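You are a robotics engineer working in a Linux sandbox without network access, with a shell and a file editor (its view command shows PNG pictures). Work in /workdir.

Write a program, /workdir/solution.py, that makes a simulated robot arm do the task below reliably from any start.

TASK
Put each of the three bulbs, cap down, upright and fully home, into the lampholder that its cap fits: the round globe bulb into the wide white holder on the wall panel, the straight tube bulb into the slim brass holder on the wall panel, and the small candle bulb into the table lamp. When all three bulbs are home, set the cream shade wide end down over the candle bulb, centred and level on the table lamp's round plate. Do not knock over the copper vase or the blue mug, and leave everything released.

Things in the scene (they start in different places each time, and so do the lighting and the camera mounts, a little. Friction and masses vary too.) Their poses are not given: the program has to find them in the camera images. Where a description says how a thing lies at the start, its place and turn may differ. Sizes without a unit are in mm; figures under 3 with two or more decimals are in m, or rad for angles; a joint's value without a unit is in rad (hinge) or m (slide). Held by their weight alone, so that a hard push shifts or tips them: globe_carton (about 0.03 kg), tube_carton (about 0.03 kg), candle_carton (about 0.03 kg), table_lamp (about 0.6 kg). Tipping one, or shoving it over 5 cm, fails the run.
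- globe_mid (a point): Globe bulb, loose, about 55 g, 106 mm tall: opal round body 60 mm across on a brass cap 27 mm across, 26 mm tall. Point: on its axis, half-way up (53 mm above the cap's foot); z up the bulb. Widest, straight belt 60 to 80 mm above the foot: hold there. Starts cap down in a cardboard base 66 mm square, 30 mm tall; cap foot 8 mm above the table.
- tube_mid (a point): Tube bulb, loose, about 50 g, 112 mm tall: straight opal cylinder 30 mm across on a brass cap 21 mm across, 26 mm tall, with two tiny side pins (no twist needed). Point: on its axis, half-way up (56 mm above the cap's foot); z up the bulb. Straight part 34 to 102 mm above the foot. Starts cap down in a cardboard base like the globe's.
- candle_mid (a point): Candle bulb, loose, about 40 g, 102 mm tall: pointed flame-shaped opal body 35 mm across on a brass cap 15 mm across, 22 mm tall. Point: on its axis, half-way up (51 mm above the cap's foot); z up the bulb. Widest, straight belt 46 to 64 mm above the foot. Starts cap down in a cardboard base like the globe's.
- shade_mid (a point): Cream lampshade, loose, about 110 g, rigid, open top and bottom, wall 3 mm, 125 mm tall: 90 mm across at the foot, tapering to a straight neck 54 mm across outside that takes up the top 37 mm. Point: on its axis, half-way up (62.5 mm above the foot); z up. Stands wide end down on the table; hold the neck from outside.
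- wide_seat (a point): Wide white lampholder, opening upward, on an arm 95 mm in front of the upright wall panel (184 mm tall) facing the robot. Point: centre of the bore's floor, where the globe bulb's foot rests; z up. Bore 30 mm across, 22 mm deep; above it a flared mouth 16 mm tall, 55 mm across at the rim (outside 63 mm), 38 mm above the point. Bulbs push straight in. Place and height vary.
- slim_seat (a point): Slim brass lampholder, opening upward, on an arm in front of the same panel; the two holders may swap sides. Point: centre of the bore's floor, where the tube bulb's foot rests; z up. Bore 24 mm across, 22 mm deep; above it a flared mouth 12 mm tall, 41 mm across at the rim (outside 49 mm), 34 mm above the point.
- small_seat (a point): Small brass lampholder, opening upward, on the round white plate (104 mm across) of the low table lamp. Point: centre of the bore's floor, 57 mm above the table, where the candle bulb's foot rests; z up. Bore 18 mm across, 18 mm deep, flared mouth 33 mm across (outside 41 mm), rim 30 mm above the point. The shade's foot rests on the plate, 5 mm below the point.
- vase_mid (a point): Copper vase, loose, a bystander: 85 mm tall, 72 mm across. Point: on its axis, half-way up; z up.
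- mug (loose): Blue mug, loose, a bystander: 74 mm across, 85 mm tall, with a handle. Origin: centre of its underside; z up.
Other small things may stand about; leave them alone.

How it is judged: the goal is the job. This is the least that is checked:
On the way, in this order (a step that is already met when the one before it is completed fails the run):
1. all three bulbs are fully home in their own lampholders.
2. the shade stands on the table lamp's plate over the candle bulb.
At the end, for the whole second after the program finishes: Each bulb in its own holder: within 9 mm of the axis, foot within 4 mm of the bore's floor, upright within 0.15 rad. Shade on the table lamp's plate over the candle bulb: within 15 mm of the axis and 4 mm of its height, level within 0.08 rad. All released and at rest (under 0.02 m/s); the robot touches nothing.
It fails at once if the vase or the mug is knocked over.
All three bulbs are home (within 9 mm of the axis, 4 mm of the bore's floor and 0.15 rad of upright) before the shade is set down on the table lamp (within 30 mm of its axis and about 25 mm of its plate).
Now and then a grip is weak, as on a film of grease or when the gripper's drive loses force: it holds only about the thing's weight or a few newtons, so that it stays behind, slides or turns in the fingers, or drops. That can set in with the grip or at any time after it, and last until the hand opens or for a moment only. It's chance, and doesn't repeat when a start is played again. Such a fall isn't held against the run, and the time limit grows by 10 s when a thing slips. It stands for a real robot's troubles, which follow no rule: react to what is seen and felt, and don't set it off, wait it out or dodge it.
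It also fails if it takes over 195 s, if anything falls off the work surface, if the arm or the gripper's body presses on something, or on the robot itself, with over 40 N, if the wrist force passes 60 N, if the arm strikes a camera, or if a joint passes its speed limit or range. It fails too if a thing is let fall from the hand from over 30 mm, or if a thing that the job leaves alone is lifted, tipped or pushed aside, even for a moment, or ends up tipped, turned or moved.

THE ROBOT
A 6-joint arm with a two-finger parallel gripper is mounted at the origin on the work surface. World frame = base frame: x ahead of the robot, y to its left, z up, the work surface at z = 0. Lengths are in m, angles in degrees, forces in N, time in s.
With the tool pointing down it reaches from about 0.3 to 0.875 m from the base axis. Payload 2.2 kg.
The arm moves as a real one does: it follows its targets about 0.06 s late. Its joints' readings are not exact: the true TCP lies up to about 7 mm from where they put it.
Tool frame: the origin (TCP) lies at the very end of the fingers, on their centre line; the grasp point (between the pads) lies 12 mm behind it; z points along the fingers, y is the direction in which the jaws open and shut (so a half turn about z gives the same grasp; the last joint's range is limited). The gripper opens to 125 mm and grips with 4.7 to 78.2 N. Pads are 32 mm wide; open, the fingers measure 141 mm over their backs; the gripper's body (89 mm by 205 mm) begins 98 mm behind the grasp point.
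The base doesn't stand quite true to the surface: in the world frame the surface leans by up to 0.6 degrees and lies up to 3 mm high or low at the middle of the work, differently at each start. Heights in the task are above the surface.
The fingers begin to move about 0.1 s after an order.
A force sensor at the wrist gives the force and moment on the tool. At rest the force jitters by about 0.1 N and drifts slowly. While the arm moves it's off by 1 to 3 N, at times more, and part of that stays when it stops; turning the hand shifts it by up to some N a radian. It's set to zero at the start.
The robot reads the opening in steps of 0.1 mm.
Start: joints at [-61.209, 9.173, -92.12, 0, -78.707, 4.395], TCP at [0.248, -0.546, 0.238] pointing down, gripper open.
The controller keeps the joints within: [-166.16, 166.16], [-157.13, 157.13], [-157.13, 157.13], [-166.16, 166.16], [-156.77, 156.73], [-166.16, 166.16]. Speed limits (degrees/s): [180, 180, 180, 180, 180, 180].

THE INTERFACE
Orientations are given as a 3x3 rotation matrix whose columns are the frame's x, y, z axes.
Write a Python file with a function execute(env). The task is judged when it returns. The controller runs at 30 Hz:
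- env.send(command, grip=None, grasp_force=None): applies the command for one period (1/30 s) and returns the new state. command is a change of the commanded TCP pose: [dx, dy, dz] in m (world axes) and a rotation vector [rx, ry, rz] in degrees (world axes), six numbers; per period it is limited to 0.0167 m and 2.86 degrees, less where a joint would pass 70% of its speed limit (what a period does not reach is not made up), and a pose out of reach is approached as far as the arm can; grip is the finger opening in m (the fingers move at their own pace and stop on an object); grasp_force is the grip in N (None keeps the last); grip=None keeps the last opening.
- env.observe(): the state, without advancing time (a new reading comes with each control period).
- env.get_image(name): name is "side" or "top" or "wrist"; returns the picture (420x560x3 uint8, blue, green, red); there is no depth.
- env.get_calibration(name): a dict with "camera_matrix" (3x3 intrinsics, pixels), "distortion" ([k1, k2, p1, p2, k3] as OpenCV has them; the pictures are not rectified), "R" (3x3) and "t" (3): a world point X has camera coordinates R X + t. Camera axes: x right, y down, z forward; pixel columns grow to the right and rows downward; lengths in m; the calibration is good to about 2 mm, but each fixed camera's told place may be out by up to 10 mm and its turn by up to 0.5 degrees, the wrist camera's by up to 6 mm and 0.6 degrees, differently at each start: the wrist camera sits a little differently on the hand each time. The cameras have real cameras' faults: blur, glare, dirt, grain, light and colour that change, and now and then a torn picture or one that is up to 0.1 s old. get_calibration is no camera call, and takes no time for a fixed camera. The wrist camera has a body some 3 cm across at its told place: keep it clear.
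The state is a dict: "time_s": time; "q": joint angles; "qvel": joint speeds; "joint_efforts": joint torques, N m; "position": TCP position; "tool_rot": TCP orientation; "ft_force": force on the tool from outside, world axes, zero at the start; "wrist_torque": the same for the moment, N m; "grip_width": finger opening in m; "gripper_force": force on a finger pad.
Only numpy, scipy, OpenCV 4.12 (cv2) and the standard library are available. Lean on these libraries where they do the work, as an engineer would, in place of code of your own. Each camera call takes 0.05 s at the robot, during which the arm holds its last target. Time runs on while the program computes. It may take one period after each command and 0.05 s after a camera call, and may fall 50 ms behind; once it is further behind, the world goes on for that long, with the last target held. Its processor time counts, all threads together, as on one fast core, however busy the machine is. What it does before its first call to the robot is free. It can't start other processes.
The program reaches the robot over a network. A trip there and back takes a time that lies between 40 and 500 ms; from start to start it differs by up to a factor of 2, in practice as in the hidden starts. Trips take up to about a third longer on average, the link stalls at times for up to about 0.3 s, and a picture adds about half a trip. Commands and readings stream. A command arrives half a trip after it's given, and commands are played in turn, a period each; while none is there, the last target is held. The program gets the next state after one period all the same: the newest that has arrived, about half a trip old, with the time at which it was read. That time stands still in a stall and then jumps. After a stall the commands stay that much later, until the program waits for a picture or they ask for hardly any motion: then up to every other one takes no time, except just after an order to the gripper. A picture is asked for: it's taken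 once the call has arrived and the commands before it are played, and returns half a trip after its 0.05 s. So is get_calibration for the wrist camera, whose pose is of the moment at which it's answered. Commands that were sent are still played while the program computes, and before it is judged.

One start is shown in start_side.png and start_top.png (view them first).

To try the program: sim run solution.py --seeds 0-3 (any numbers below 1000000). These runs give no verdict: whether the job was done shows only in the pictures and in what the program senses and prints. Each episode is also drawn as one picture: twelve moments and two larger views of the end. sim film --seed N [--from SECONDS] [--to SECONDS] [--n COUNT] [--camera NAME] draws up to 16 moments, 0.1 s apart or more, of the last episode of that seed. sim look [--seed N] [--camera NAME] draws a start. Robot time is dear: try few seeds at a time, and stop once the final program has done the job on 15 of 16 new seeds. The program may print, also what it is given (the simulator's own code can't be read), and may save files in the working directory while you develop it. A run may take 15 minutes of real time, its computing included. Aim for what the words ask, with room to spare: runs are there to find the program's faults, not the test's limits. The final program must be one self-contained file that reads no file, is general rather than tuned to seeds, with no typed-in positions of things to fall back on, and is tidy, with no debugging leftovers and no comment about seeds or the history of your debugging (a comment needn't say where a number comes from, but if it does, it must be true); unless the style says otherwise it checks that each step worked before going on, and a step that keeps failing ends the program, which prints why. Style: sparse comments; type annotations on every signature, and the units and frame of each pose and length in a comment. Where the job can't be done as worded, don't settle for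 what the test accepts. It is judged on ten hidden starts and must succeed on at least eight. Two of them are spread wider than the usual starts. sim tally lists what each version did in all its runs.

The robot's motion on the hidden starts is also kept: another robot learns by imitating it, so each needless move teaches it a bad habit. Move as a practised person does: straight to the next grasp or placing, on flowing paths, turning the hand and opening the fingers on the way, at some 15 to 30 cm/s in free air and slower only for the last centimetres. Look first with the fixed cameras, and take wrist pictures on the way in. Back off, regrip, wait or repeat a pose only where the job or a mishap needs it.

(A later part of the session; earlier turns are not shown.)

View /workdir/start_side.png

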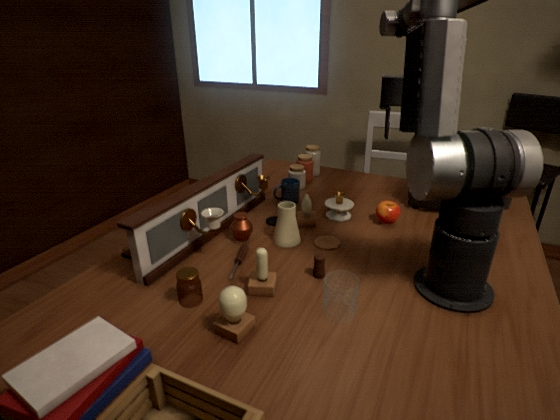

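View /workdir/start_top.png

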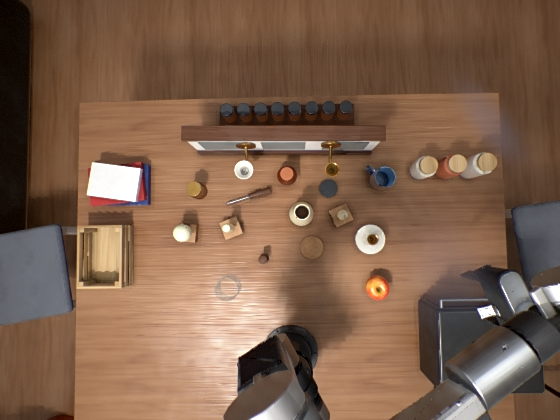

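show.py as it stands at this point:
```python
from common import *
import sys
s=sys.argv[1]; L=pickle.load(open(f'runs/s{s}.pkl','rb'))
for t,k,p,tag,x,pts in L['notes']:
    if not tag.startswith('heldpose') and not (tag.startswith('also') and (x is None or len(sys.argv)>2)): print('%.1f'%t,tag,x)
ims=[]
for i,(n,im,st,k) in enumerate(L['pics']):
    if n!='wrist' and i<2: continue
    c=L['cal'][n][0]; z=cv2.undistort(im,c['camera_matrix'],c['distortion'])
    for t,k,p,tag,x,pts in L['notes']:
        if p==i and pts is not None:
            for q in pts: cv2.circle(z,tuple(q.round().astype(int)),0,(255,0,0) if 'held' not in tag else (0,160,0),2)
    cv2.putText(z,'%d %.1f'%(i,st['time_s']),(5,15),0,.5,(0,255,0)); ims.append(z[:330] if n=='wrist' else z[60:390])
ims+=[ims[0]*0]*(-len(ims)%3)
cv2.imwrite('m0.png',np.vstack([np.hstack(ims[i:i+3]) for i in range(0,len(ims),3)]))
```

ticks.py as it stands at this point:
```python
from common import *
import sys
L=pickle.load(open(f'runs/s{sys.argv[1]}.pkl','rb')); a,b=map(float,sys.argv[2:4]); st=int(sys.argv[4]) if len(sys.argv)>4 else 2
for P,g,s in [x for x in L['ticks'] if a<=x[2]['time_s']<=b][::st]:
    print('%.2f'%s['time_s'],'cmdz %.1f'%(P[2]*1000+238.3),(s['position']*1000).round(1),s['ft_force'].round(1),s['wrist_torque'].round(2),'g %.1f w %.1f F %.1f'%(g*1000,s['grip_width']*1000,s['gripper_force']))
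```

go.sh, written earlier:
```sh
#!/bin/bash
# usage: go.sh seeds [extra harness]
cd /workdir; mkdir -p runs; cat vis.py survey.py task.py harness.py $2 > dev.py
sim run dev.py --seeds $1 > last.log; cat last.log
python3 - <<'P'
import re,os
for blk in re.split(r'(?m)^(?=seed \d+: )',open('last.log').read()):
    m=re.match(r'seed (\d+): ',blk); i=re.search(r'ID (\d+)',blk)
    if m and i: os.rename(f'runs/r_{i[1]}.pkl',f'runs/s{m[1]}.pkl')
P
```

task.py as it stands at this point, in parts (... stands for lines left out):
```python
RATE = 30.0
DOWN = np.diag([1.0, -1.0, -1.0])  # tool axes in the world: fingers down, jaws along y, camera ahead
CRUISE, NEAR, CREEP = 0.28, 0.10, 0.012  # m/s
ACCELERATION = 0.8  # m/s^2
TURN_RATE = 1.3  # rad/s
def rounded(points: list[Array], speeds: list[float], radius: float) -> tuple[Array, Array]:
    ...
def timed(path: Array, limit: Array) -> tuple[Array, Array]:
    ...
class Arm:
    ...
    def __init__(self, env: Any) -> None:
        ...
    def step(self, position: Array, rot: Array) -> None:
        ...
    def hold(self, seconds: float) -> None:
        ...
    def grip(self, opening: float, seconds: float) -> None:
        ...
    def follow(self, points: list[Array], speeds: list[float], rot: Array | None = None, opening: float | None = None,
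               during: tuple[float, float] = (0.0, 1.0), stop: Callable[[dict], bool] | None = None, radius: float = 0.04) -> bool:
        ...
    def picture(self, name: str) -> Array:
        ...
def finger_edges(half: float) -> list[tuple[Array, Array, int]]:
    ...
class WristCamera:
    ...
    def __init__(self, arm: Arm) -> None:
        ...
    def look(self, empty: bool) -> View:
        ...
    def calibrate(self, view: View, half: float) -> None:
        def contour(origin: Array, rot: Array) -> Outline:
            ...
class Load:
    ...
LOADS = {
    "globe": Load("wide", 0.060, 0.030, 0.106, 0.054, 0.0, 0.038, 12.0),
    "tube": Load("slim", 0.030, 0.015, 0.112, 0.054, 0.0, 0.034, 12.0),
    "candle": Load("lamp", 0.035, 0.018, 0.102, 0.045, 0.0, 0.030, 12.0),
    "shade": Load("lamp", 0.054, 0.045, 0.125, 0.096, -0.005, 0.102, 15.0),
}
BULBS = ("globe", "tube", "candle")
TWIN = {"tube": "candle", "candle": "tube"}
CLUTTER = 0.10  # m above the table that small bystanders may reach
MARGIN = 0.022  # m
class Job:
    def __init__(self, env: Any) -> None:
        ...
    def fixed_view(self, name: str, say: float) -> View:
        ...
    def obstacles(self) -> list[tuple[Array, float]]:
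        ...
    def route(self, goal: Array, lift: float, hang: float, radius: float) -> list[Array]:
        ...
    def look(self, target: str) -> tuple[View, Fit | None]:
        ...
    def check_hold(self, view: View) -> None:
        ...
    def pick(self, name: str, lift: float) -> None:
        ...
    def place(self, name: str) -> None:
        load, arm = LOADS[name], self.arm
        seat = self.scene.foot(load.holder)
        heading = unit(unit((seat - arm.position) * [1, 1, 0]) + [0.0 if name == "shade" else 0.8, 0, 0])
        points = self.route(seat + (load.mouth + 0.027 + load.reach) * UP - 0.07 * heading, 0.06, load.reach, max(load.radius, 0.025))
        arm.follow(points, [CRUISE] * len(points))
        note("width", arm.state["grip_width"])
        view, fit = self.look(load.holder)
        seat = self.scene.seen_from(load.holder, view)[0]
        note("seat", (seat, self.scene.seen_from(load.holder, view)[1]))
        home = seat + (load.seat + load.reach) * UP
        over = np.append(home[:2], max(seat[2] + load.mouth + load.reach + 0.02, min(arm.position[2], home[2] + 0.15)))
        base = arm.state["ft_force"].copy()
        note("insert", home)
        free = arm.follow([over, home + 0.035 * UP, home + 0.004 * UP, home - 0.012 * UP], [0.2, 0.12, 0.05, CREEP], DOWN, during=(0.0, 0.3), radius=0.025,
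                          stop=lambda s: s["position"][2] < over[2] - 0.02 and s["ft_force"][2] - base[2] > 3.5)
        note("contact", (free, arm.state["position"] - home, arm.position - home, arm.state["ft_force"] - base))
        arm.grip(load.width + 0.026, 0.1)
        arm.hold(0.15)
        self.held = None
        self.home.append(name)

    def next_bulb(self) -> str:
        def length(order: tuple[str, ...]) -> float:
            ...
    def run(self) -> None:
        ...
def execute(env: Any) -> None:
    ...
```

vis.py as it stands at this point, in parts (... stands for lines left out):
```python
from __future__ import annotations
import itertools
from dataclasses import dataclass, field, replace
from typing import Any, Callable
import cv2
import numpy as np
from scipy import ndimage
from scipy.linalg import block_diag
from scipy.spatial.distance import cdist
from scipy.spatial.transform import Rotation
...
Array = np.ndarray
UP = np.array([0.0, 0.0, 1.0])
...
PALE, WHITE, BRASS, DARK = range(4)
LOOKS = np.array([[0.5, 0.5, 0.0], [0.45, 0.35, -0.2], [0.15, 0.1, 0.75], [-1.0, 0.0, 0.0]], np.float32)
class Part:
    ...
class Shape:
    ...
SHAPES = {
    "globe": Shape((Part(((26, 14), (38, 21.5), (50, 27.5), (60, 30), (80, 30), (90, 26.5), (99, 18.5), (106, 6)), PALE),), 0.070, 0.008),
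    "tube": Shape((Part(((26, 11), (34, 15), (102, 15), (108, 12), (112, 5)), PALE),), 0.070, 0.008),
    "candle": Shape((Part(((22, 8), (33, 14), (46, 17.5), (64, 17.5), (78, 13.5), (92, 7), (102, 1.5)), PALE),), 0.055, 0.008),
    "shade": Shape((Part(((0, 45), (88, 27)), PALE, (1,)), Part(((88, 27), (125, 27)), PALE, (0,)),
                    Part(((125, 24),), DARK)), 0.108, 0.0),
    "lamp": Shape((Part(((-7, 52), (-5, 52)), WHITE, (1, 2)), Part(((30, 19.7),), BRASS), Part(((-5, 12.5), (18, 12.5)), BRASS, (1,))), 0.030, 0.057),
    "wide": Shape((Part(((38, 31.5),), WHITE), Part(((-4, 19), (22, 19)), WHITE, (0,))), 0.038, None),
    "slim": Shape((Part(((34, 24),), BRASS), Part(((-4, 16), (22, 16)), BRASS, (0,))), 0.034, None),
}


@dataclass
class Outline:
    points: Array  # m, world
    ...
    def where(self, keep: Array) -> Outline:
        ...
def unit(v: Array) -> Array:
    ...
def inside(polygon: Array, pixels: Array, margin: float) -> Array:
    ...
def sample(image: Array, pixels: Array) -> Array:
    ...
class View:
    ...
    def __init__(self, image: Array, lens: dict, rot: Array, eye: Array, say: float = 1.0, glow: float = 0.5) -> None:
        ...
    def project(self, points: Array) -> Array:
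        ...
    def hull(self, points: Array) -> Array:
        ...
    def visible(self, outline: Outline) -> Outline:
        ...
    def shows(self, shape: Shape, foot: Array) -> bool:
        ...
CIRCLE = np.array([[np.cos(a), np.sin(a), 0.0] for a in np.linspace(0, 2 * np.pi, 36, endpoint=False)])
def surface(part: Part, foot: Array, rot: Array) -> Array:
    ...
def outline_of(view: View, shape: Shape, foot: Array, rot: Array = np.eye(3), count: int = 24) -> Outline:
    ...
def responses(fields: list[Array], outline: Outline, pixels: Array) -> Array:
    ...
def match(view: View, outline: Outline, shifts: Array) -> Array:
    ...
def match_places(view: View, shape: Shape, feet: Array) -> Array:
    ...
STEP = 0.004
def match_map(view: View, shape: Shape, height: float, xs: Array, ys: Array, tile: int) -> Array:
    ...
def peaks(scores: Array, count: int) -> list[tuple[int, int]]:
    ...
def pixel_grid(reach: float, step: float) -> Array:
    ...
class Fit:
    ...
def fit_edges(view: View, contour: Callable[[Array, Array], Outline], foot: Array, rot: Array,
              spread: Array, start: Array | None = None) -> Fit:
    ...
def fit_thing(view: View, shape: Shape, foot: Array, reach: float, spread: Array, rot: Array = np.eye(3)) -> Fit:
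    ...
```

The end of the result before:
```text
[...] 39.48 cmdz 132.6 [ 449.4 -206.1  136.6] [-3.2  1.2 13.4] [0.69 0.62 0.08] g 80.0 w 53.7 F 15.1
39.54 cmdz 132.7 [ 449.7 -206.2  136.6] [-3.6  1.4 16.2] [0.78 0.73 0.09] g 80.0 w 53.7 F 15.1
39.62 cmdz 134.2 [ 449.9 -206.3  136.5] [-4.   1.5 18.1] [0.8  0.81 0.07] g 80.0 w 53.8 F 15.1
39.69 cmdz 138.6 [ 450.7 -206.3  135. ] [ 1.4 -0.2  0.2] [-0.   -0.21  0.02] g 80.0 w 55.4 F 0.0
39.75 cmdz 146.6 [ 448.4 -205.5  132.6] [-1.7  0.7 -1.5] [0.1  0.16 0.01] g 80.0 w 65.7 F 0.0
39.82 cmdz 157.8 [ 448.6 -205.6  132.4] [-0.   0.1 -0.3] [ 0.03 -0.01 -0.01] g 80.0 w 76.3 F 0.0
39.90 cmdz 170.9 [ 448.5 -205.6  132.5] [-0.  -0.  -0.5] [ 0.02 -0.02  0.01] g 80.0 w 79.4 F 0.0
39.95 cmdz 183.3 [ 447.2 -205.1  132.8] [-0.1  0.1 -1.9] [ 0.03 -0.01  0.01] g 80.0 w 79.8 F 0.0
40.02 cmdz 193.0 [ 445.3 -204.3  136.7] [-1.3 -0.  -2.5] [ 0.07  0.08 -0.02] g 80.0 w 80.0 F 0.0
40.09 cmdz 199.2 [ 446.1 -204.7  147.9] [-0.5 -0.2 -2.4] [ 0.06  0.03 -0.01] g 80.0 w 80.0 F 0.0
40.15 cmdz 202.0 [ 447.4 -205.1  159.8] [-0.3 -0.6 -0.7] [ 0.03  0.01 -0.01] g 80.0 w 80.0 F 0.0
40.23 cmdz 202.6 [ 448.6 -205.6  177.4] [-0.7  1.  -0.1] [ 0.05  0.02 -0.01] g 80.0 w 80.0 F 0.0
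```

```bash
cd /workdir; sed -i 's/Part(((34, 24),), BRASS)/Part(((34, 24.5),), BRASS)/' vis.py
python3 - <<'E'
s=open('task.py').read()
s=s.replace("""        arm.grip(load.width + 0.026, 0.1)
        arm.hold(0.15)
""","""        arm.follow([np.append(home[:2], arm.state["position"][2] - 0.001)], [0.03], opening=load.width + 0.026)
        arm.hold(0.15)
""")
open('task.py','w').write(s)
E
./go.sh 0-2;  for s in 0 1 2; do python3 show.py $s q; cp m0.png w$s.png; done
```

```text
seed 0: ran (45.18 s, 1.58 s of it while the program computed)
  peaks (forces smoothed over 0.04 s; joint_speed as a share of its limit): {'wrist_N': 27.38, 'joint_speed': 0.3}
  printed:
    ID 17080391
seed 1: ran (41.78 s, 2.64 s of it while the program computed)
  peaks (forces smoothed over 0.04 s; joint_speed as a share of its limit): {'wrist_N': 20.87, 'joint_speed': 0.32}
  printed:
    ID 17391327
seed 2: ran (48.58 s, 1.87 s of it while the program computed)
  peaks (forces smoothed over 0.04 s; joint_speed as a share of its limit): {'wrist_N': 23.71, 'joint_speed': 0.27}
  printed:
    ID 17181806
seed 0 drawn, picture: /workdir/pics/film_41_0.png
seed 1 drawn, picture: /workdir/pics/film_41_1.png
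seed 2 drawn, picture: /workdir/pics/film_41_2.png
3 run
0.0 survey {'lamp': array([0.5432, 0.3892, 0.0576]), 'shade': array([ 0.479 , -0.1823, -0.0007]), 'globe': array([0.4995, 0.2136, 0.0083]), 'tube': array([0.4718, 0.0571, 0.0079]), 'candle': array([ 0.4674, -0.3147,  0.0073]), 'wide': array([0.6569, 0.133 , 0.1199]), 'slim': array([ 0.672 , -0.1314,  0.1111])}
4.4 fingers [-2.7  0.9 -2.6] rot [ 0.3  0.  -0.1] score 0.67
4.4 target candle [ 467.6 -298.4    8.3] rot [-0. -0.  0.] score 0.30
4.4 twin [ 475.4 -299.4    6.2] rot [0. 0. 0.] score 0.35
4.4 aim [ 0.4656 -0.2977  0.0012]
9.8 width 0.034527999999999996
9.9 held [-1.2  0.   1.1] rot [-0.  -1.5 -0. ] score -0.19
9.9 target lamp [534.8 390.7  51.2] rot [ 0.  0. -0.] score 0.43
9.9 seat (array([0.5351, 0.3902, 0.0538]), array([0.0004, 0.0005, 0.0018]))
9.9 insert [0.5351 0.3902 0.0988]
13.1 contact (False, array([ 0.0001,  0.0004, -0.0019]), array([ 0.    ,  0.    , -0.0079]), array([-0.5493, -1.4955,  4.6285]))
15.1 fingers [-2.8  0.7 -1.8] rot [ 0.3  0.1 -0.3] score 0.80
15.1 target globe [491.3 212.1   9.9] rot [-0. -0. -0.] score 0.44
15.1 aim [0.4908 0.2119 0.0083]
18.6 width 0.059592
18.7 held [-0.3  0.2  0.5] rot [-0.1 -0.4 -0. ] score 0.06
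18.7 target wide [649.  135.2 123.9] rot [ 0. -0.  0.] score 0.76
18.7 seat (array([0.649 , 0.1351, 0.1226]), array([0.0003, 0.0004, 0.0028]))
18.7 insert [0.649  0.1351 0.1766]
21.7 contact (False, array([ 0.0005, -0.0003, -0.0001]), array([ 0.    ,  0.    , -0.0073]), array([-2.1716, -1.7846,  4.3792]))
23.9 fingers [-2.6  1.  -3.6] rot [0.2 0.1 0. ] score 0.66
23.9 target tube [464.2  53.8   6.8] rot [-0. -0.  0.] score 0.31
23.9 twin [464.3  55.8   6.6] rot [-0. -0. -0.] score 0.12
23.9 aim [0.4641 0.0539 0.0065]
27.9 width 0.029744
28.0 held [2.5 0.  0.2] rot [ 0.  -0.6 -0. ] score 0.18
28.0 target slim [ 661.2 -123.6   99.8] rot [-0. -0.  0.] score 0.40
28.0 seat (array([ 0.6612, -0.1234,  0.1016]), array([0.0004, 0.0005, 0.0023]))
28.0 insert [ 0.6612 -0.1234  0.1556]
30.8 contact (False, array([-0.    , -0.0015,  0.0135]), array([ 0.   ,  0.   , -0.001]), array([-1.8825,  1.1666, 17.9291]))
33.2 fingers [-2.8  0.8 -2.1] rot [ 0.2 -0.  -0.2] score 0.76
33.2 target shade [ 473.5 -181.6   -5.9] rot [0. 0. 0.] score 0.51
33.2 aim [ 0.4736 -0.1816 -0.0053]
38.0 width 0.052936
38.1 held [ 1.3  0.3 -0.1] rot [-0.   1.4  0. ] score 0.21
38.1 target lamp [532.7 392.1  56.7] rot [ 0. -0.  0.] score 0.49
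38.1 seat (array([0.5328, 0.3922, 0.056 ]), array([0.0007, 0.0007, 0.002 ]))
38.1 insert [0.5328 0.3922 0.147 ]
42.3 contact (True, array([ 0.0004,  0.0003, -0.0077]), array([ 0.   ,  0.   , -0.012]), array([ 0.1054, -0.377 ,  2.7109]))
0.0 survey {'lamp': array([0.471 , 0.1577, 0.0575]), 'shade': array([ 0.4232, -0.2191, -0.0007]), 'globe': array([ 0.4722, -0.3716,  0.0069]), 'tube': array([0.5124, 0.0278, 0.0083]), 'candle': array([0.4057, 0.4014, 0.0096]), 'wide': array([ 0.6659, -0.1437,  0.1257]), 'slim': array([0.6692, 0.0981, 0.1282])}
4.9 fingers [-2.1 -4.9 -0.7] rot [ 0.1 -0.  -0.1] score 0.76
4.9 target globe [ 474.7 -374.     4.6] rot [-0.  0.  0.] score 0.71
4.9 aim [ 0.4748 -0.374   0.0051]
8.5 width 0.05928
8.6 held [0.5 0.1 1.7] rot [-0.1 -0.   0. ] score 0.33
8.6 target wide [ 669.4 -146.1  122.8] rot [-0.  0. -0.] score 0.86
8.6 seat (array([ 0.6694, -0.1461,  0.123 ]), array([0.0004, 0.0005, 0.0031]))
8.6 insert [ 0.6694 -0.1461  0.177 ]
11.4 contact (False, array([ 0.0003, -0.0002, -0.0021]), array([ 0.    ,  0.    , -0.0062]), array([-0.2176, -0.7403,  6.2052]))
13.6 fingers [-2.1 -4.8 -0.7] rot [ 0.2  0.1 -0. ] score 0.69
13.6 target tube [513.   23.7   5.1] rot [-0.  0.  0.] score 0.44
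13.6 twin [504.3  23.5   7.3] rot [-0. -0.  0.] score 0.32
13.6 aim [0.5125 0.0237 0.0034]
16.7 width 0.029536
16.8 held [ 1.3  0.1 -0.1] rot [ 0.  -0.1  0. ] score 0.41
16.8 target slim [667.1  97.4 121.8] rot [-0.  0. -0.] score 0.68
16.8 seat (array([0.6671, 0.0974, 0.1221]), array([0.0004, 0.0004, 0.0016]))
16.8 insert [0.6671 0.0974 0.1761]
19.3 contact (False, array([-0.    ,  0.    ,  0.0008]), array([ 0.    ,  0.    , -0.0034]), array([-2.7108, -2.1992,  3.9741]))
22.1 fingers [-2.1 -4.9 -1.2] rot [ 0.1  0.  -0. ] score 0.75
22.1 target candle [405.  395.6   5.2] rot [ 0. -0. -0.] score 0.49
22.1 twin [405.8 394.6   5. ] rot [0. 0. 0.] score 0.24
22.1 aim [0.4049 0.3956 0.0047]
25.5 width 0.034527999999999996
25.6 held [ 1.2 -0.1  2.1] rot [-0.  -1.2  0. ] score 0.56
25.6 target lamp [470.6 152.8  52.2] rot [-0.  0. -0.] score 0.66
25.6 seat (array([0.4705, 0.1529, 0.0526]), array([0.0003, 0.0004, 0.0015]))
25.6 insert [0.4705 0.1529 0.0976]
28.4 contact (False, array([-0.0001, -0.0005,  0.0001]), array([ 0.   ,  0.   , -0.005]), array([-0.3757, -0.1082,  4.4738]))
31.1 fingers [-2.1 -4.9 -1. ] rot [ 0.1 -0.1 -0.1] score 0.74
31.1 target shade [ 423.9 -219.8   -5.8] rot [0. 0. 0.] score 0.79
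31.1 aim [ 0.4238 -0.2198 -0.0054]
34.9 width 0.052936
35.1 held [-1.3  0.4  1.9] rot [-0.   0.6 -0. ] score 0.49
35.1 target lamp [469.3 153.8  54.2] rot [ 0.  0. -0.] score 0.54
35.1 seat (array([0.4692, 0.154 , 0.0531]), array([0.0006, 0.0006, 0.0017]))
35.1 insert [0.4692 0.154  0.1441]
39.1 contact (True, array([ 0.0005, -0.0003, -0.0098]), array([ 0.   ,  0.   , -0.012]), array([-0.1187,  0.5216,  3.3677]))
0.0 survey {'lamp': array([ 0.4183, -0.3999,  0.0545]), 'shade': array([ 0.4977,  0.3684, -0.0024]), 'globe': array([ 0.5396, -0.194 ,  0.0057]), 'tube': array([0.4506, 0.1216, 0.0059]), 'candle': array([ 0.474 , -0.0495,  0.0058]), 'wide': array([0.6791, 0.0683, 0.1315]), 'slim': array([ 0.6828, -0.1926,  0.1168])}
5.8 fingers [-3.9  0.3  0.8] rot [-0.2 -0.   0.1] score 0.67
5.8 target tube [433.7 119.9   6.5] rot [ 0.  0. -0.] score 0.70
5.8 twin [432.2 119.9   6.4] rot [ 0. -0.  0.] score 0.45
5.8 aim [0.4337 0.1199 0.0068]
10.2 width 0.017991999999999998
10.2 held [0. 0. 0.] rot [0. 0. 0.] score 0.00
10.2 target slim [ 665.9 -183.6  119.9] rot [-0. -0. -0.] score 0.77
10.2 seat (array([ 0.6659, -0.1835,  0.1201]), array([0.0004, 0.0004, 0.0015]))
10.2 insert [ 0.6659 -0.1835  0.1741]
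13.8 contact (True, array([ 0.0005, -0.0009, -0.0075]), array([ 0.   ,  0.   , -0.012]), array([ 0.1018, -0.1234,  0.0378]))
16.1 fingers [-3.9  0.4  0.7] rot [-0.3  0.   0.1] score 0.75
16.1 target candle [456.3 -45.7   6.8] rot [ 0. -0.  0.] score 0.73
16.1 twin [464.8 -45.8   4.3] rot [0. 0. 0.] score 0.47
16.1 aim [ 0.4561 -0.0456  0.006 ]
20.3 width 0.034423999999999996
20.4 held [4.2 0.2 1.1] rot [-0.1 -1.9 -0. ] score 0.58
20.4 target lamp [ 406.1 -396.1   51.4] rot [ 0.  0. -0.] score 0.48
20.4 seat (array([ 0.4062, -0.3959,  0.0523]), array([0.0004, 0.0005, 0.0018]))
20.4 insert [ 0.4062 -0.3959  0.0973]
23.8 contact (False, array([ 0.0002, -0.001 , -0.0018]), array([ 0.   ,  0.   , -0.009]), array([-2.2978,  0.072 ,  5.9747]))
26.1 fingers [-4.   0.4  0.9] rot [-0.2  0.   0.2] score 0.78
26.1 target globe [ 524.  -189.7    5.4] rot [ 0.  0. -0.] score 0.78
26.1 aim [ 0.5239 -0.1897  0.0051]
30.0 width 0.059904
30.1 held [0.2 0.3 0.2] rot [-0.1 -0.2 -0. ] score 0.65
30.1 target wide [661.1  71.4 129.8] rot [-0. -0. -0.] score 0.85
30.1 seat (array([0.6611, 0.0712, 0.1308]), array([0.0004, 0.0005, 0.0029]))
30.1 insert [0.6611 0.0712 0.1848]
33.2 contact (False, array([ 0.0011,  0.0001, -0.0004]), array([ 0.    ,  0.    , -0.0077]), array([ 0.5428, -1.5423,  4.3777]))
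35.9 fingers [-3.8  0.3  0.8] rot [-0.2 -0.   0.1] score 0.67
35.9 target shade [476.3 368.2  -5.5] rot [ 0.  0. -0.] score 0.76
35.9 aim [ 0.4764  0.3684 -0.005 ]
41.2 width 0.052936
41.3 held [1.1 0.8 1.5] rot [ 0.1 -0.2 -0. ] score 0.51
41.3 target lamp [ 406.7 -395.2   52.7] rot [ 0. -0.  0.] score 0.68
41.3 seat (array([ 0.4067, -0.3953,  0.0527]), array([0.0006, 0.0007, 0.002 ]))
41.3 insert [ 0.4067 -0.3953  0.1437]
45.5 contact (True, array([-0.    , -0.0005, -0.006 ]), array([ 0.   ,  0.   , -0.012]), array([-0.019 ,  0.0157, -0.1525]))
```

View /workdir/w0.png

View /workdir/w2.png

View /workdir/pics/film_41_0.png

```bash
cd /workdir; python3 ticks.py 2 7.5 10.3 2; echo; python3 ticks.py 0 29.8 31.8 2; echo; python3 ticks.py 2 44.5 46.5 3
```

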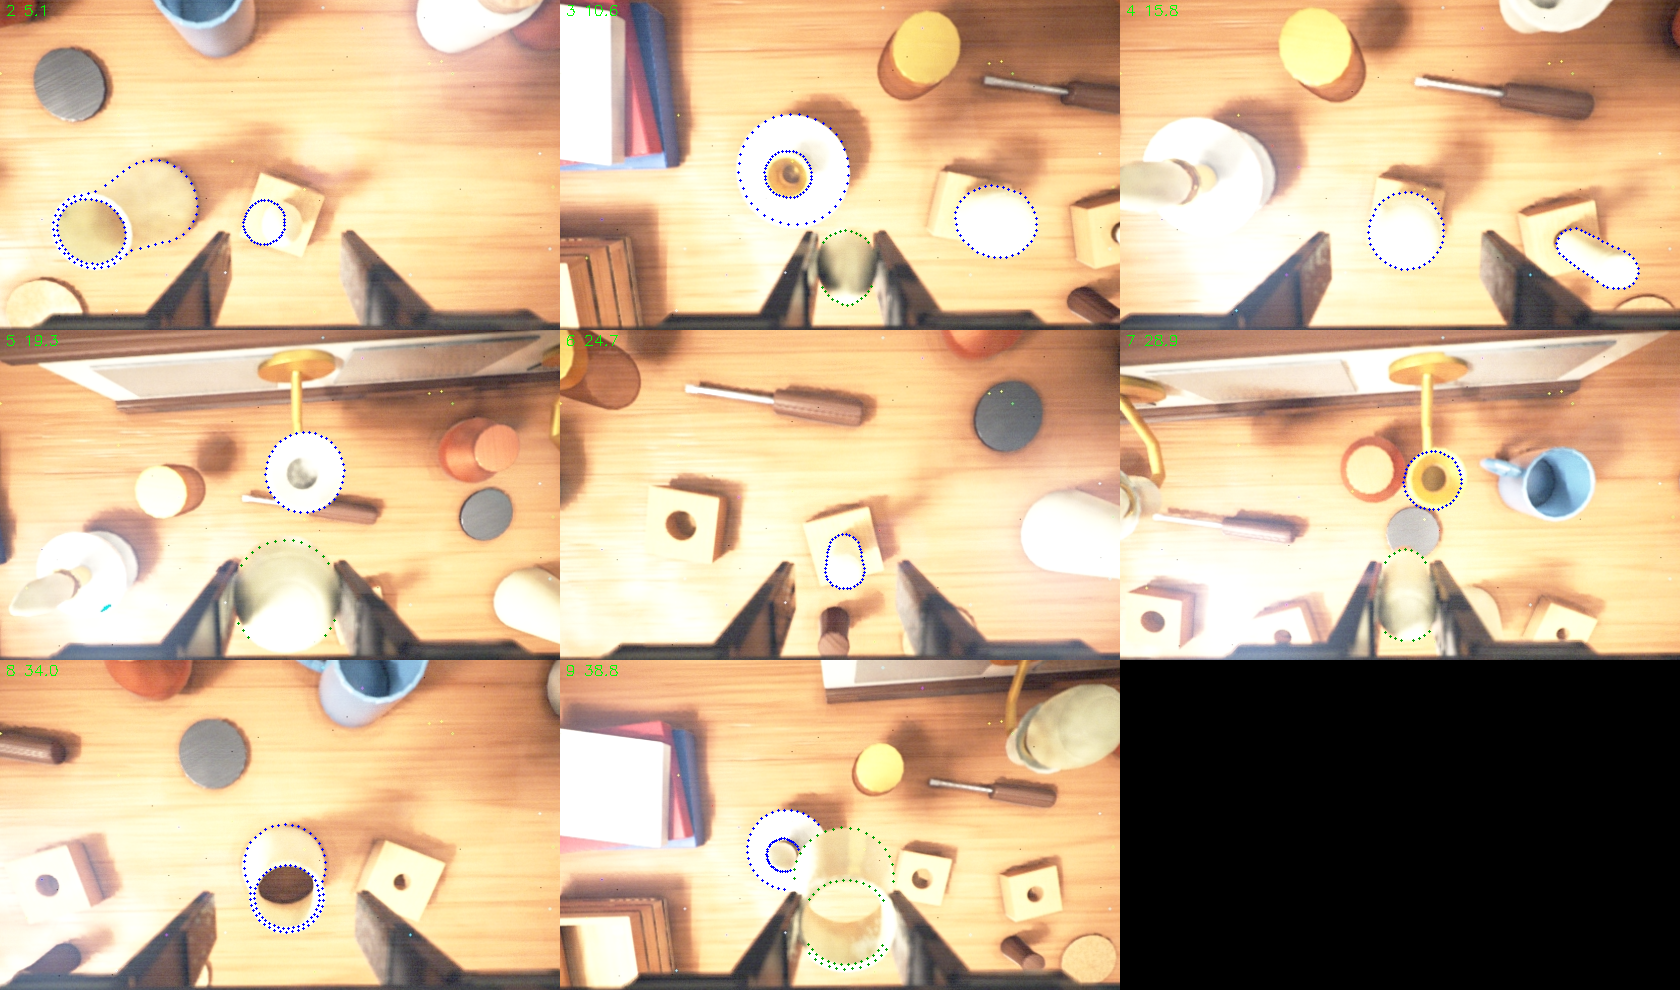

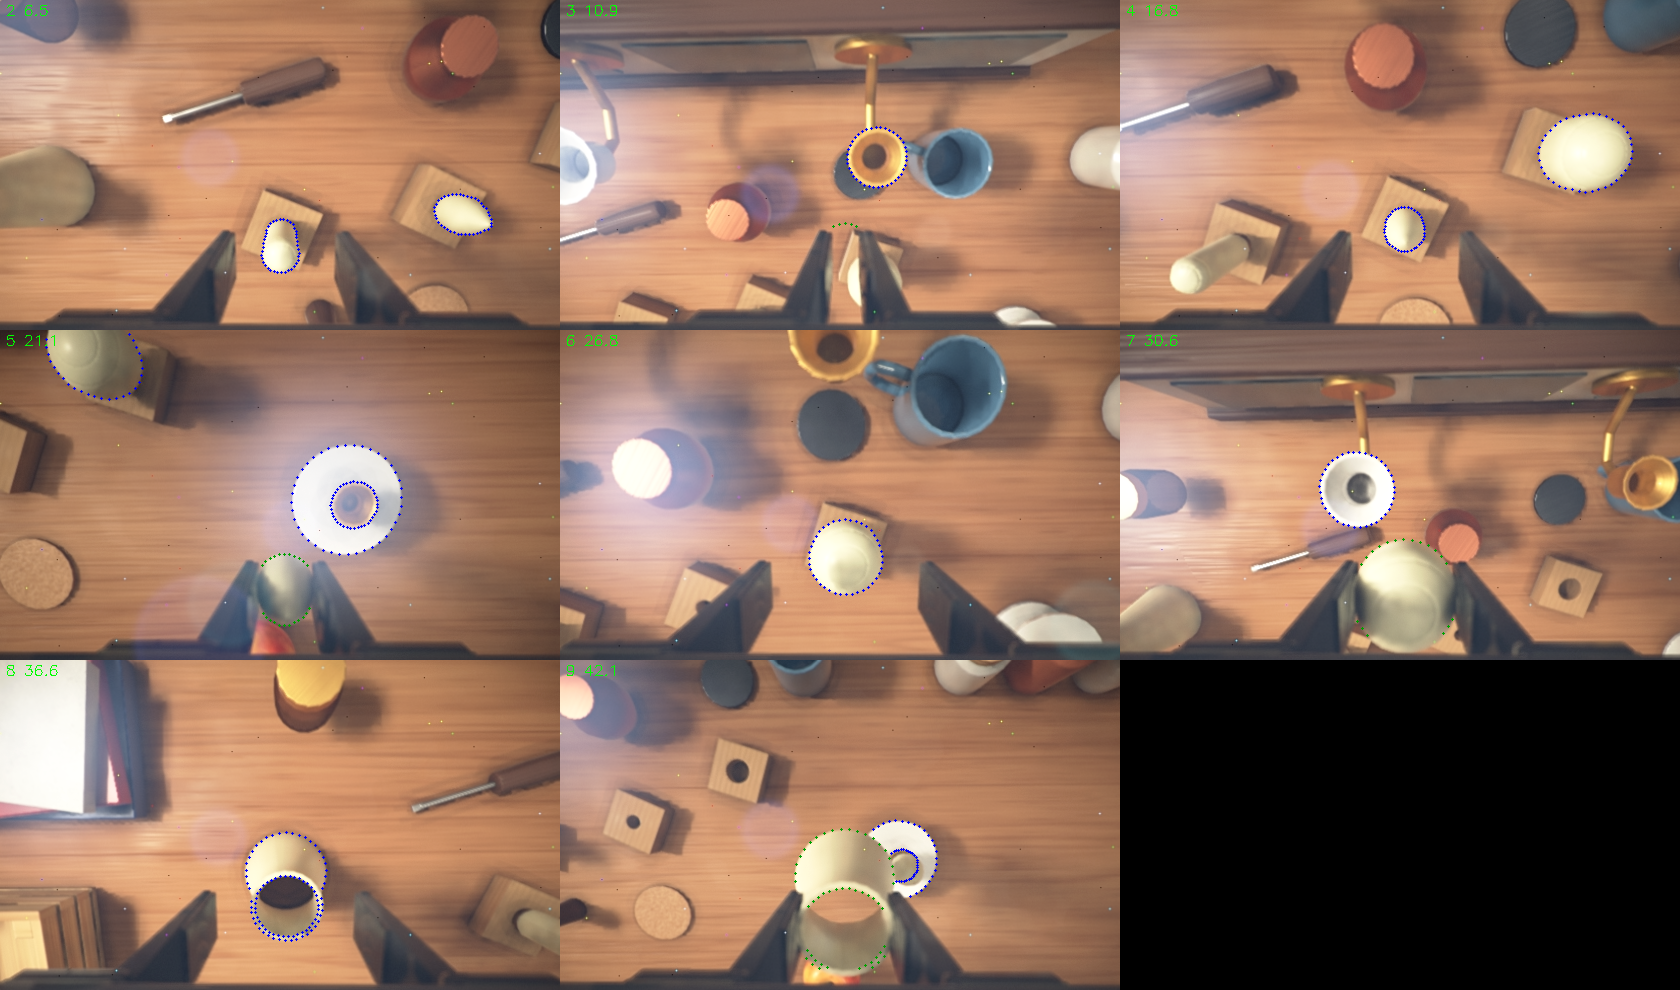

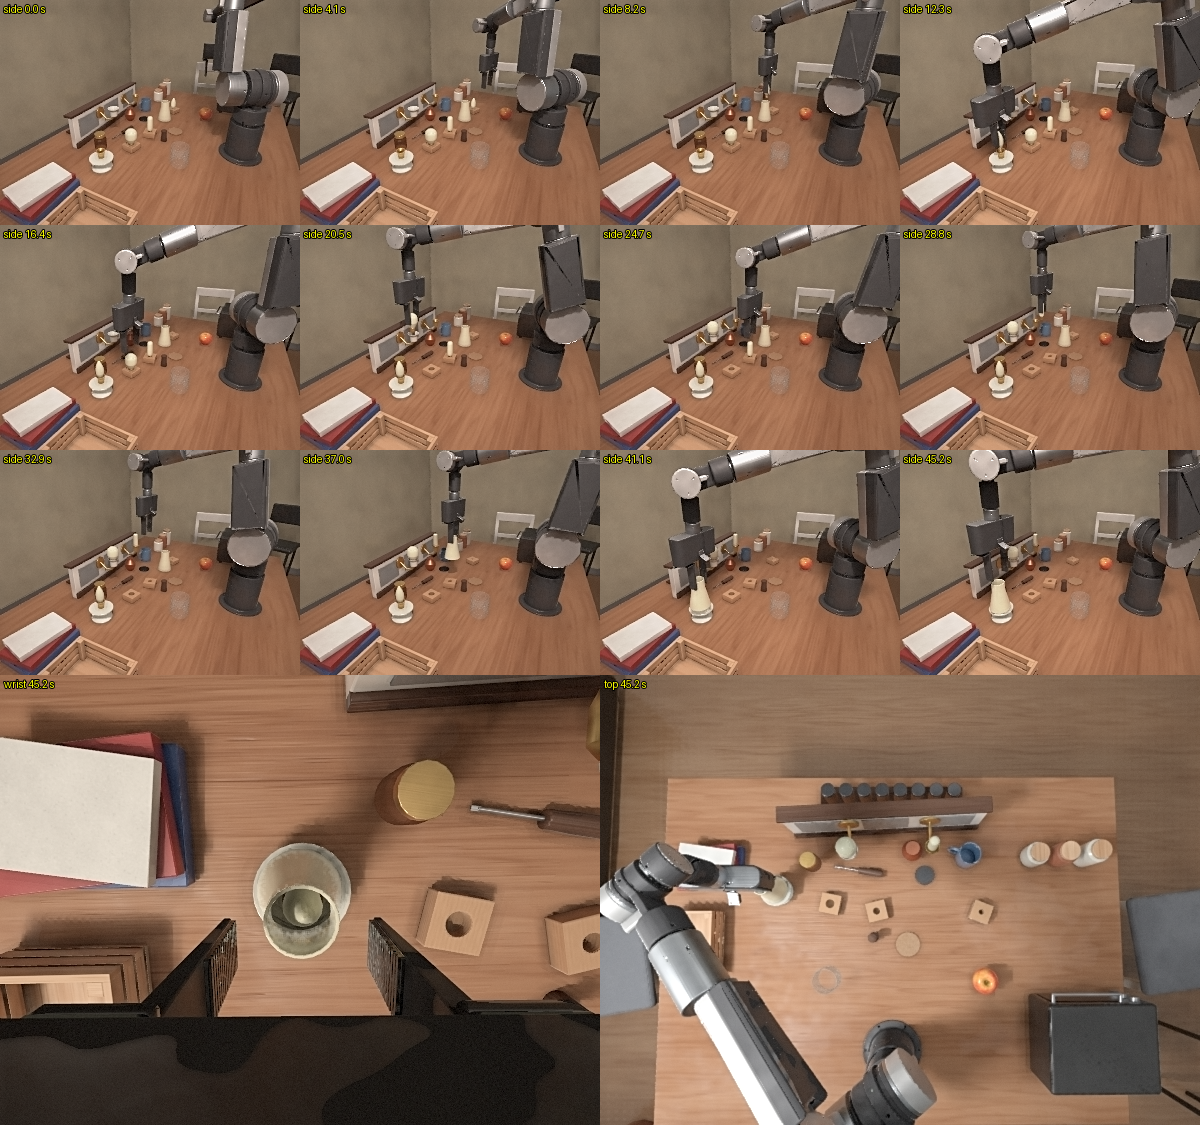

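```text
7.50 cmdz 62.2 [435.6 119.1 128.5] [-0.6  0.6 -0.7] [ 0.06  0.11 -0.01] g 64.0 w 64.0 F 0.0
7.58 cmdz 60.6 [433.5 119.5 115.3] [-0.4 -0.   0.2] [0.04 0.12 0.  ] g 64.0 w 64.0 F 0.0
7.65 cmdz 60.4 [434.  119.7 105.5] [-0.1 -0.1  0. ] [0.04 0.01 0.  ] g 64.0 w 64.0 F 0.0
7.70 cmdz 60.4 [434.2 119.7  98. ] [-0.   0.5 -0.4] [0.05 0.01 0.01] g 48.7 w 64.0 F 0.0
7.75 cmdz 60.4 [434.1 119.7  90.4] [-0.2  0.2 -0.9] [ 0.04  0.03 -0.02] g 33.3 w 64.0 F 0.0
7.78 cmdz 60.4 [434.1 119.7  85.4] [-0.9  0.3 -0.8] [ 0.02  0.04 -0.01] g 18.0 w 64.0 F 0.0
7.91 cmdz 60.4 [433.4 119.4  67.7] [-0.7 -0.1 -1.1] [ 0.03  0.01 -0.01] g 18.0 w 64.0 F 0.0
7.96 cmdz 60.4 [432.7 119.2  62.7] [-0.6  0.  -1.7] [ 0.01  0.03 -0.  ] g 18.0 w 64.0 F 0.0
8.03 cmdz 60.4 [432.5 119.2  59.6] [-0.5  0.1 -1.4] [ 0.02  0.05 -0.02] g 18.0 w 64.0 F 0.0
8.08 cmdz 60.5 [433.4 119.5  59.7] [-0.3  0.5 -0.3] [0.04 0.01 0.01] g 18.0 w 64.0 F 0.0
8.18 cmdz 62.0 [433.9 119.7  60.1] [-0.   0.1 -0.2] [ 0.04 -0.   -0.  ] g 18.0 w 60.0 F 0.0
8.24 cmdz 66.4 [433.7 119.7  60. ] [-0.5  0.4 -0.8] [0.02 0.07 0.  ] g 18.0 w 47.6 F 0.0
8.31 cmdz 74.4 [434.3 119.8  60.5] [ 0.1  0.4 -0.1] [ 0.05 -0.01 -0.  ] g 18.0 w 34.1 F 0.0
8.37 cmdz 85.9 [434.1 119.8  60.5] [-0.4  0.3  0.7] [ 0.07  0.   -0.  ] g 18.0 w 29.6 F 12.0
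8.43 cmdz 101.0 [434.1 119.8  60.5] [-0.1  0.3 -0. ] [ 0.06  0.01 -0.01] g 18.0 w 29.6 F 12.0
8.52 cmdz 118.7 [434.2 119.8  60.5] [ 0.   0.2 -0.2] [ 0.06 -0.01  0.  ] g 18.0 w 29.6 F 12.0
8.57 cmdz 137.1 [434.  119.8  60.5] [-0.1  0.2 -0.9] [ 0.03  0.05 -0.  ] g 18.0 w 29.6 F 3.3
8.64 cmdz 153.6 [433.4 119.7  61.3] [ 0.6  0.2 -1.6] [ 0.06 -0.02  0.02] g 18.0 w 29.6 F 2.2
8.71 cmdz 166.3 [431.8 119.1  64.7] [-0.3  0.1 -3. ] [ 0.04  0.07 -0.  ] g 18.0 w 29.6 F 2.1
8.78 cmdz 175.4 [431.7 119.   72.8] [-0.5 -0.2 -2.5] [0.03 0.04 0.  ] g 18.0 w 29.6 F 2.1
8.84 cmdz 180.6 [432.5 119.3  85. ] [-0.6 -0.2 -1.4] [ 0.02 -0.01 -0.01] g 18.0 w 29.6 F 2.1
8.91 cmdz 183.8 [432.7 119.5 100.3] [-0.7  0.3 -1.5] [ 0.02  0.03 -0.  ] g 18.0 w 29.5 F 2.1
8.98 cmdz 187.0 [433.1 119.6 120.8] [-0.7 -0.1 -0.8] [ 0.03  0.03 -0.01] g 18.0 w 21.8 F 0.0
9.04 cmdz 190.2 [434.  120.  137.7] [-0.5  0.   0.4] [ 0.04  0.04 -0.02] g 18.0 w 19.1 F 0.0
9.11 cmdz 193.4 [436.  119.4 155.4] [-1.5  1.9  0.9] [0.24 0.14 0.  ] g 18.0 w 18.3 F 0.0
9.13 cmdz 196.5 [437.5 117.9 161.1] [-1.   1.4  0.5] [ 0.22  0.14 -0.01] g 18.0 w 18.2 F 0.0
9.20 cmdz 199.7 [442.8 111.  173. ] [-0.3 -0.3  1.7] [-0.09  0.11 -0.  ] g 18.0 w 18.0 F 0.0
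9.31 cmdz 202.9 [448.4  98.1 179.4] [-3.3  3.1 -1.3] [ 0.32  0.39 -0.01] g 18.0 w 18.0 F 0.0
9.35 cmdz 206.1 [454.6  88.1 182.1] [ 0.3 -0.4  0.7] [-0.09  0.05  0.  ] g 18.0 w 18.0 F 0.0
9.44 cmdz 209.3 [468.8  66.5 186.3] [ 0.9  0.3 -0.1] [0.   0.01 0.  ] g 18.0 w 18.0 F 0.0
9.51 cmdz 212.5 [478.2  50.4 188.8] [-0.9 -0.7 -1.3] [ 0.02  0.04 -0.01] g 18.0 w 18.0 F 0.0
9.57 cmdz 215.7 [488.1  34.6 191.8] [ 0.5 -0.6 -1. ] [0.02 0.02 0.01] g 18.0 w 18.0 F 0.0
9.62 cmdz 218.8 [494.3  24.8 193.7] [-0.4 -0.2 -1. ] [0.01 0.01 0.  ] g 18.0 w 18.0 F 0.0
9.62 cmdz 222.0 [494.3  24.8 193.7] [-0.4 -0.2 -1. ] [0.01 0.01 0.  ] g 18.0 w 18.0 F 0.0
9.78 cmdz 224.9 [517.7 -12.1 201. ] [-0.3 -0.4 -0.7] [ 0.02  0.02 -0.01] g 18.0 w 18.0 F 0.0
9.79 cmdz 227.3 [520.1 -15.9 201.8] [-0.4 -0.3 -0.6] [ 0.03  0.03 -0.02] g 18.0 w 18.0 F 0.0
9.86 cmdz 229.1 [530.  -31.5 204.9] [-0.1  0.4 -0.9] [ 0.04  0.02 -0.01] g 18.0 w 18.0 F 0.0
9.97 cmdz 230.2 [545.1 -56.1 208.9] [ 4.2 -6.4 -0.2] [-0.62 -0.44 -0.02] g 18.0 w 18.0 F 0.0
10.03 cmdz 230.8 [546.3 -58.7 210.1] [-5.9  8.5 -1. ] [0.76 0.59 0.01] g 18.0 w 18.0 F 0.0
10.12 cmdz 231.0 [561.4 -81.9 215.1] [-0.6 -2.6 -0.6] [-0.2   0.08  0.01] g 18.0 w 18.0 F 0.0
10.18 cmdz 231.0 [570.5 -94.7 217.8] [ 0.2  1.8 -0.3] [ 0.2  -0.02 -0.  ] g 18.0 w 18.0 F 0.0
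10.18 cmdz 231.0 [571.7 -96.6 218.2] [-0.4  1.1 -0.7] [ 0.17 -0.02 -0.01] g 18.0 w 18.0 F 0.0

29.80 cmdz 184.7 [ 638.5 -114.9  223.6] [-1.1  0.1 -0.1] [-0.01  0.04  0.01] g 18.0 w 29.7 F 12.0
29.91 cmdz 181.4 [ 656.3 -122.4  221.2] [ 1.3 -0.6  0.2] [-0.05 -0.13 -0.  ] g 18.0 w 29.7 F 12.0
29.93 cmdz 178.0 [ 658.2 -123.3  220.3] [ 2.  -0.5  0.6] [-0.07 -0.23 -0.  ] g 18.0 w 29.7 F 12.0
29.98 cmdz 174.7 [ 662.  -125.2  215. ] [ 1.2 -0.7  0.9] [-0.1  -0.15  0.01] g 18.0 w 29.7 F 12.0
30.10 cmdz 171.4 [ 661.5 -124.7  200.4] [-1.5 -0.2 -0.3] [0.06 0.06 0.01] g 18.0 w 29.7 F 12.0
30.15 cmdz 168.0 [ 661.  -124.8  195.4] [-1.5 -0.2 -0.4] [0.03 0.04 0.03] g 18.0 w 29.7 F 12.0
30.15 cmdz 164.7 [ 661.  -124.8  195.4] [-1.5 -0.2 -0.4] [0.03 0.04 0.03] g 18.0 w 29.7 F 12.0
30.15 cmdz 161.6 [ 661.  -124.8  195.4] [-1.5 -0.2 -0.4] [0.03 0.04 0.03] g 18.0 w 29.7 F 12.0
30.37 cmdz 159.7 [ 661.6 -125.1  183.8] [-1.1 -0.8  0. ] [-0.1   0.14 -0.  ] g 18.0 w 29.7 F 12.0
30.42 cmdz 158.7 [ 661.7 -125.2  181.5] [-1.1 -0.9  0.2] [-0.12  0.18  0.01] g 18.0 w 29.7 F 12.0
30.48 cmdz 157.9 [ 661.  -124.8  178.2] [-1.  -0.1 -1.4] [0.01 0.05 0.  ] g 18.0 w 29.7 F 12.0
30.50 cmdz 157.1 [ 660.8 -124.8  177.6] [-1.  -0.3 -1.7] [-0.02  0.07  0.02] g 18.0 w 29.7 F 12.0
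30.57 cmdz 156.3 [ 660.9 -124.8  177.7] [-1.6 -0.6 -0.4] [-0.01  0.13 -0.01] g 18.0 w 29.7 F 12.0
30.70 cmdz 155.5 [ 661.9 -125.   173.9] [-2.3 -1.2  0.5] [-0.31  0.4   0.01] g 18.0 w 29.7 F 12.0
30.77 cmdz 154.7 [ 661.2 -124.8  169.1] [-2.9  1.1 17.5] [-0.1   0.17 -0.02] g 18.0 w 29.7 F 12.0
30.83 cmdz 155.1 [ 662.2 -125.1  169. ] [-5.9  0.1 19.1] [ 0.06  1.   -0.01] g 18.1 w 29.7 F 12.0
30.88 cmdz 156.4 [ 663.  -125.2  168.8] [-6.3 -0.2 23.2] [0.08 1.25 0.02] g 19.6 w 29.7 F 12.0
30.95 cmdz 158.3 [ 664.4 -125.4  168.2] [-5.8 -0.3 26.4] [0.08 1.11 0.02] g 24.5 w 29.7 F 12.0
30.99 cmdz 160.3 [ 665.  -125.5  167.7] [-5.4 -0.2 26.7] [0.05 1.04 0.02] g 32.0 w 29.7 F 12.0
31.06 cmdz 162.3 [ 665.5 -125.5  167.3] [-5.4 -0.3 27.2] [0.07 1.   0.01] g 40.3 w 29.7 F 12.0
31.14 cmdz 164.3 [ 665.9 -125.6  166.8] [-5.2 -0.1 27.3] [0.03 0.93 0.01] g 48.1 w 29.7 F 12.0
31.22 cmdz 166.2 [ 666.3 -125.6  166.1] [-4.6 -0.2 27.4] [ 0.02  0.82 -0.  ] g 53.7 w 29.7 F 12.0
31.31 cmdz 167.6 [ 666.7 -125.6  165.2] [-4.1 -0.  27.3] [ 0.03  0.71 -0.02] g 55.8 w 29.7 F 12.0
31.38 cmdz 168.2 [ 666.9 -125.6  164.5] [-3.9 -0.3 27.2] [ 0.02  0.63 -0.  ] g 56.0 w 29.7 F 12.0
31.44 cmdz 168.2 [ 666.9 -125.7  164.2] [-3.6 -0.4 25.8] [-0.04  0.55 -0.02] g 56.0 w 29.7 F 12.0
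31.49 cmdz 168.2 [ 666.9 -125.7  164.2] [-3.6 -0.4 26. ] [-0.05  0.54 -0.01] g 56.0 w 29.7 F 12.0
31.57 cmdz 168.4 [ 666.7 -125.6  164.2] [-2.2 -0.9 22.6] [-0.18  0.19 -0.01] g 56.0 w 29.7 F 12.0
31.63 cmdz 169.8 [ 666.3 -125.5  164.3] [-0.7 -1.4 16. ] [-0.39 -0.17 -0.02] g 56.0 w 29.7 F 12.0
31.71 cmdz 174.2 [ 663.5 -124.3  162.6] [-1.6 -0.6  0.5] [-0.06  0.08  0.02] g 56.0 w 32.1 F 0.0
31.77 cmdz 182.2 [ 660.3 -123.3  160.7] [-1.6  0.3 -2.2] [0.06 0.12 0.01] g 56.0 w 38.7 F 0.0

44.51 cmdz 141.9 [ 406.5 -395.6  155.2] [-0.3  0.3 -1.3] [ 0.04  0.04 -0.01] g 42.0 w 52.9 F 15.0
44.56 cmdz 140.7 [ 406.6 -395.7  152.8] [-0.6  0.2 -1.5] [ 0.04  0.02 -0.01] g 42.0 w 52.9 F 15.0
44.72 cmdz 139.5 [ 406.3 -395.4  146.5] [-0.1  0.4 -2. ] [0.05 0.02 0.  ] g 42.0 w 52.9 F 15.0
44.83 cmdz 138.3 [ 406.7 -395.8  145.7] [-0.2  0.3 -1. ] [ 0.03  0.03 -0.  ] g 42.0 w 52.9 F 15.0
44.92 cmdz 137.1 [ 407.  -396.   145.1] [-0.3  0.2 -1. ] [0.04 0.   0.  ] g 42.0 w 52.9 F 15.0
45.02 cmdz 135.9 [ 406.8 -395.9  143.6] [-0.3  0.2 -1.5] [0.03 0.02 0.  ] g 42.0 w 52.9 F 15.0
45.12 cmdz 134.7 [ 406.7 -395.8  142.3] [-0.2  0.5 -1.1] [0.06 0.04 0.  ] g 42.0 w 52.9 F 15.0
45.23 cmdz 133.5 [ 406.7 -395.8  141. ] [-0.6  0.3 -1.2] [0.04 0.03 0.  ] g 42.0 w 52.9 F 15.0
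45.33 cmdz 132.4 [ 406.7 -395.8  139.8] [-0.5  0.6 -1.3] [0.05 0.02 0.  ] g 42.0 w 52.9 F 15.0
45.42 cmdz 131.6 [ 406.7 -395.8  138.6] [-0.2  0.4 -1.2] [ 0.05  0.03 -0.  ] g 42.0 w 52.9 F 15.0
45.49 cmdz 131.2 [ 406.7 -395.8  137.8] [-0.4  0.3 -1.4] [0.04 0.01 0.01] g 42.0 w 52.9 F 15.0
45.58 cmdz 131.6 [ 406.8 -395.9  137.3] [-0.6  0.7  1.8] [0.33 0.07 0.02] g 42.7 w 52.9 F 15.0
45.73 cmdz 133.9 [ 407.  -396.1  137.1] [-1.8  1.8 10.7] [1.01 0.43 0.07] g 62.6 w 52.9 F 15.0
45.83 cmdz 136.0 [ 407.2 -396.6  136.8] [-2.6  1.5 14.1] [1.   0.58 0.07] g 79.6 w 52.9 F 15.1
45.92 cmdz 136.3 [ 407.4 -397.   136.6] [-3.5  1.7 16.3] [0.93 0.76 0.07] g 80.0 w 52.9 F 15.1
46.02 cmdz 136.3 [ 407.5 -397.2  136.5] [-4.   2.4 19.5] [1.1  0.91 0.09] g 80.0 w 52.9 F 15.1
46.12 cmdz 137.9 [ 407.5 -397.2  136.4] [-4.2  2.7 20.7] [1.17 0.94 0.08] g 80.0 w 52.9 F 15.1
46.23 cmdz 145.8 [ 407.5 -397.2  136.4] [-4.1  2.5 20.3] [1.15 0.93 0.06] g 80.0 w 52.9 F 15.1
46.32 cmdz 161.5 [ 407.6 -397.2  136.4] [-3.4  0.5  3.4] [ 0.06  0.39 -0.  ] g 80.0 w 53.4 F 0.0
46.42 cmdz 181.0 [ 405.9 -395.1  134. ] [-2.1  1.2 -2. ] [0.16 0.18 0.01] g 80.0 w 71.0 F 0.0
```

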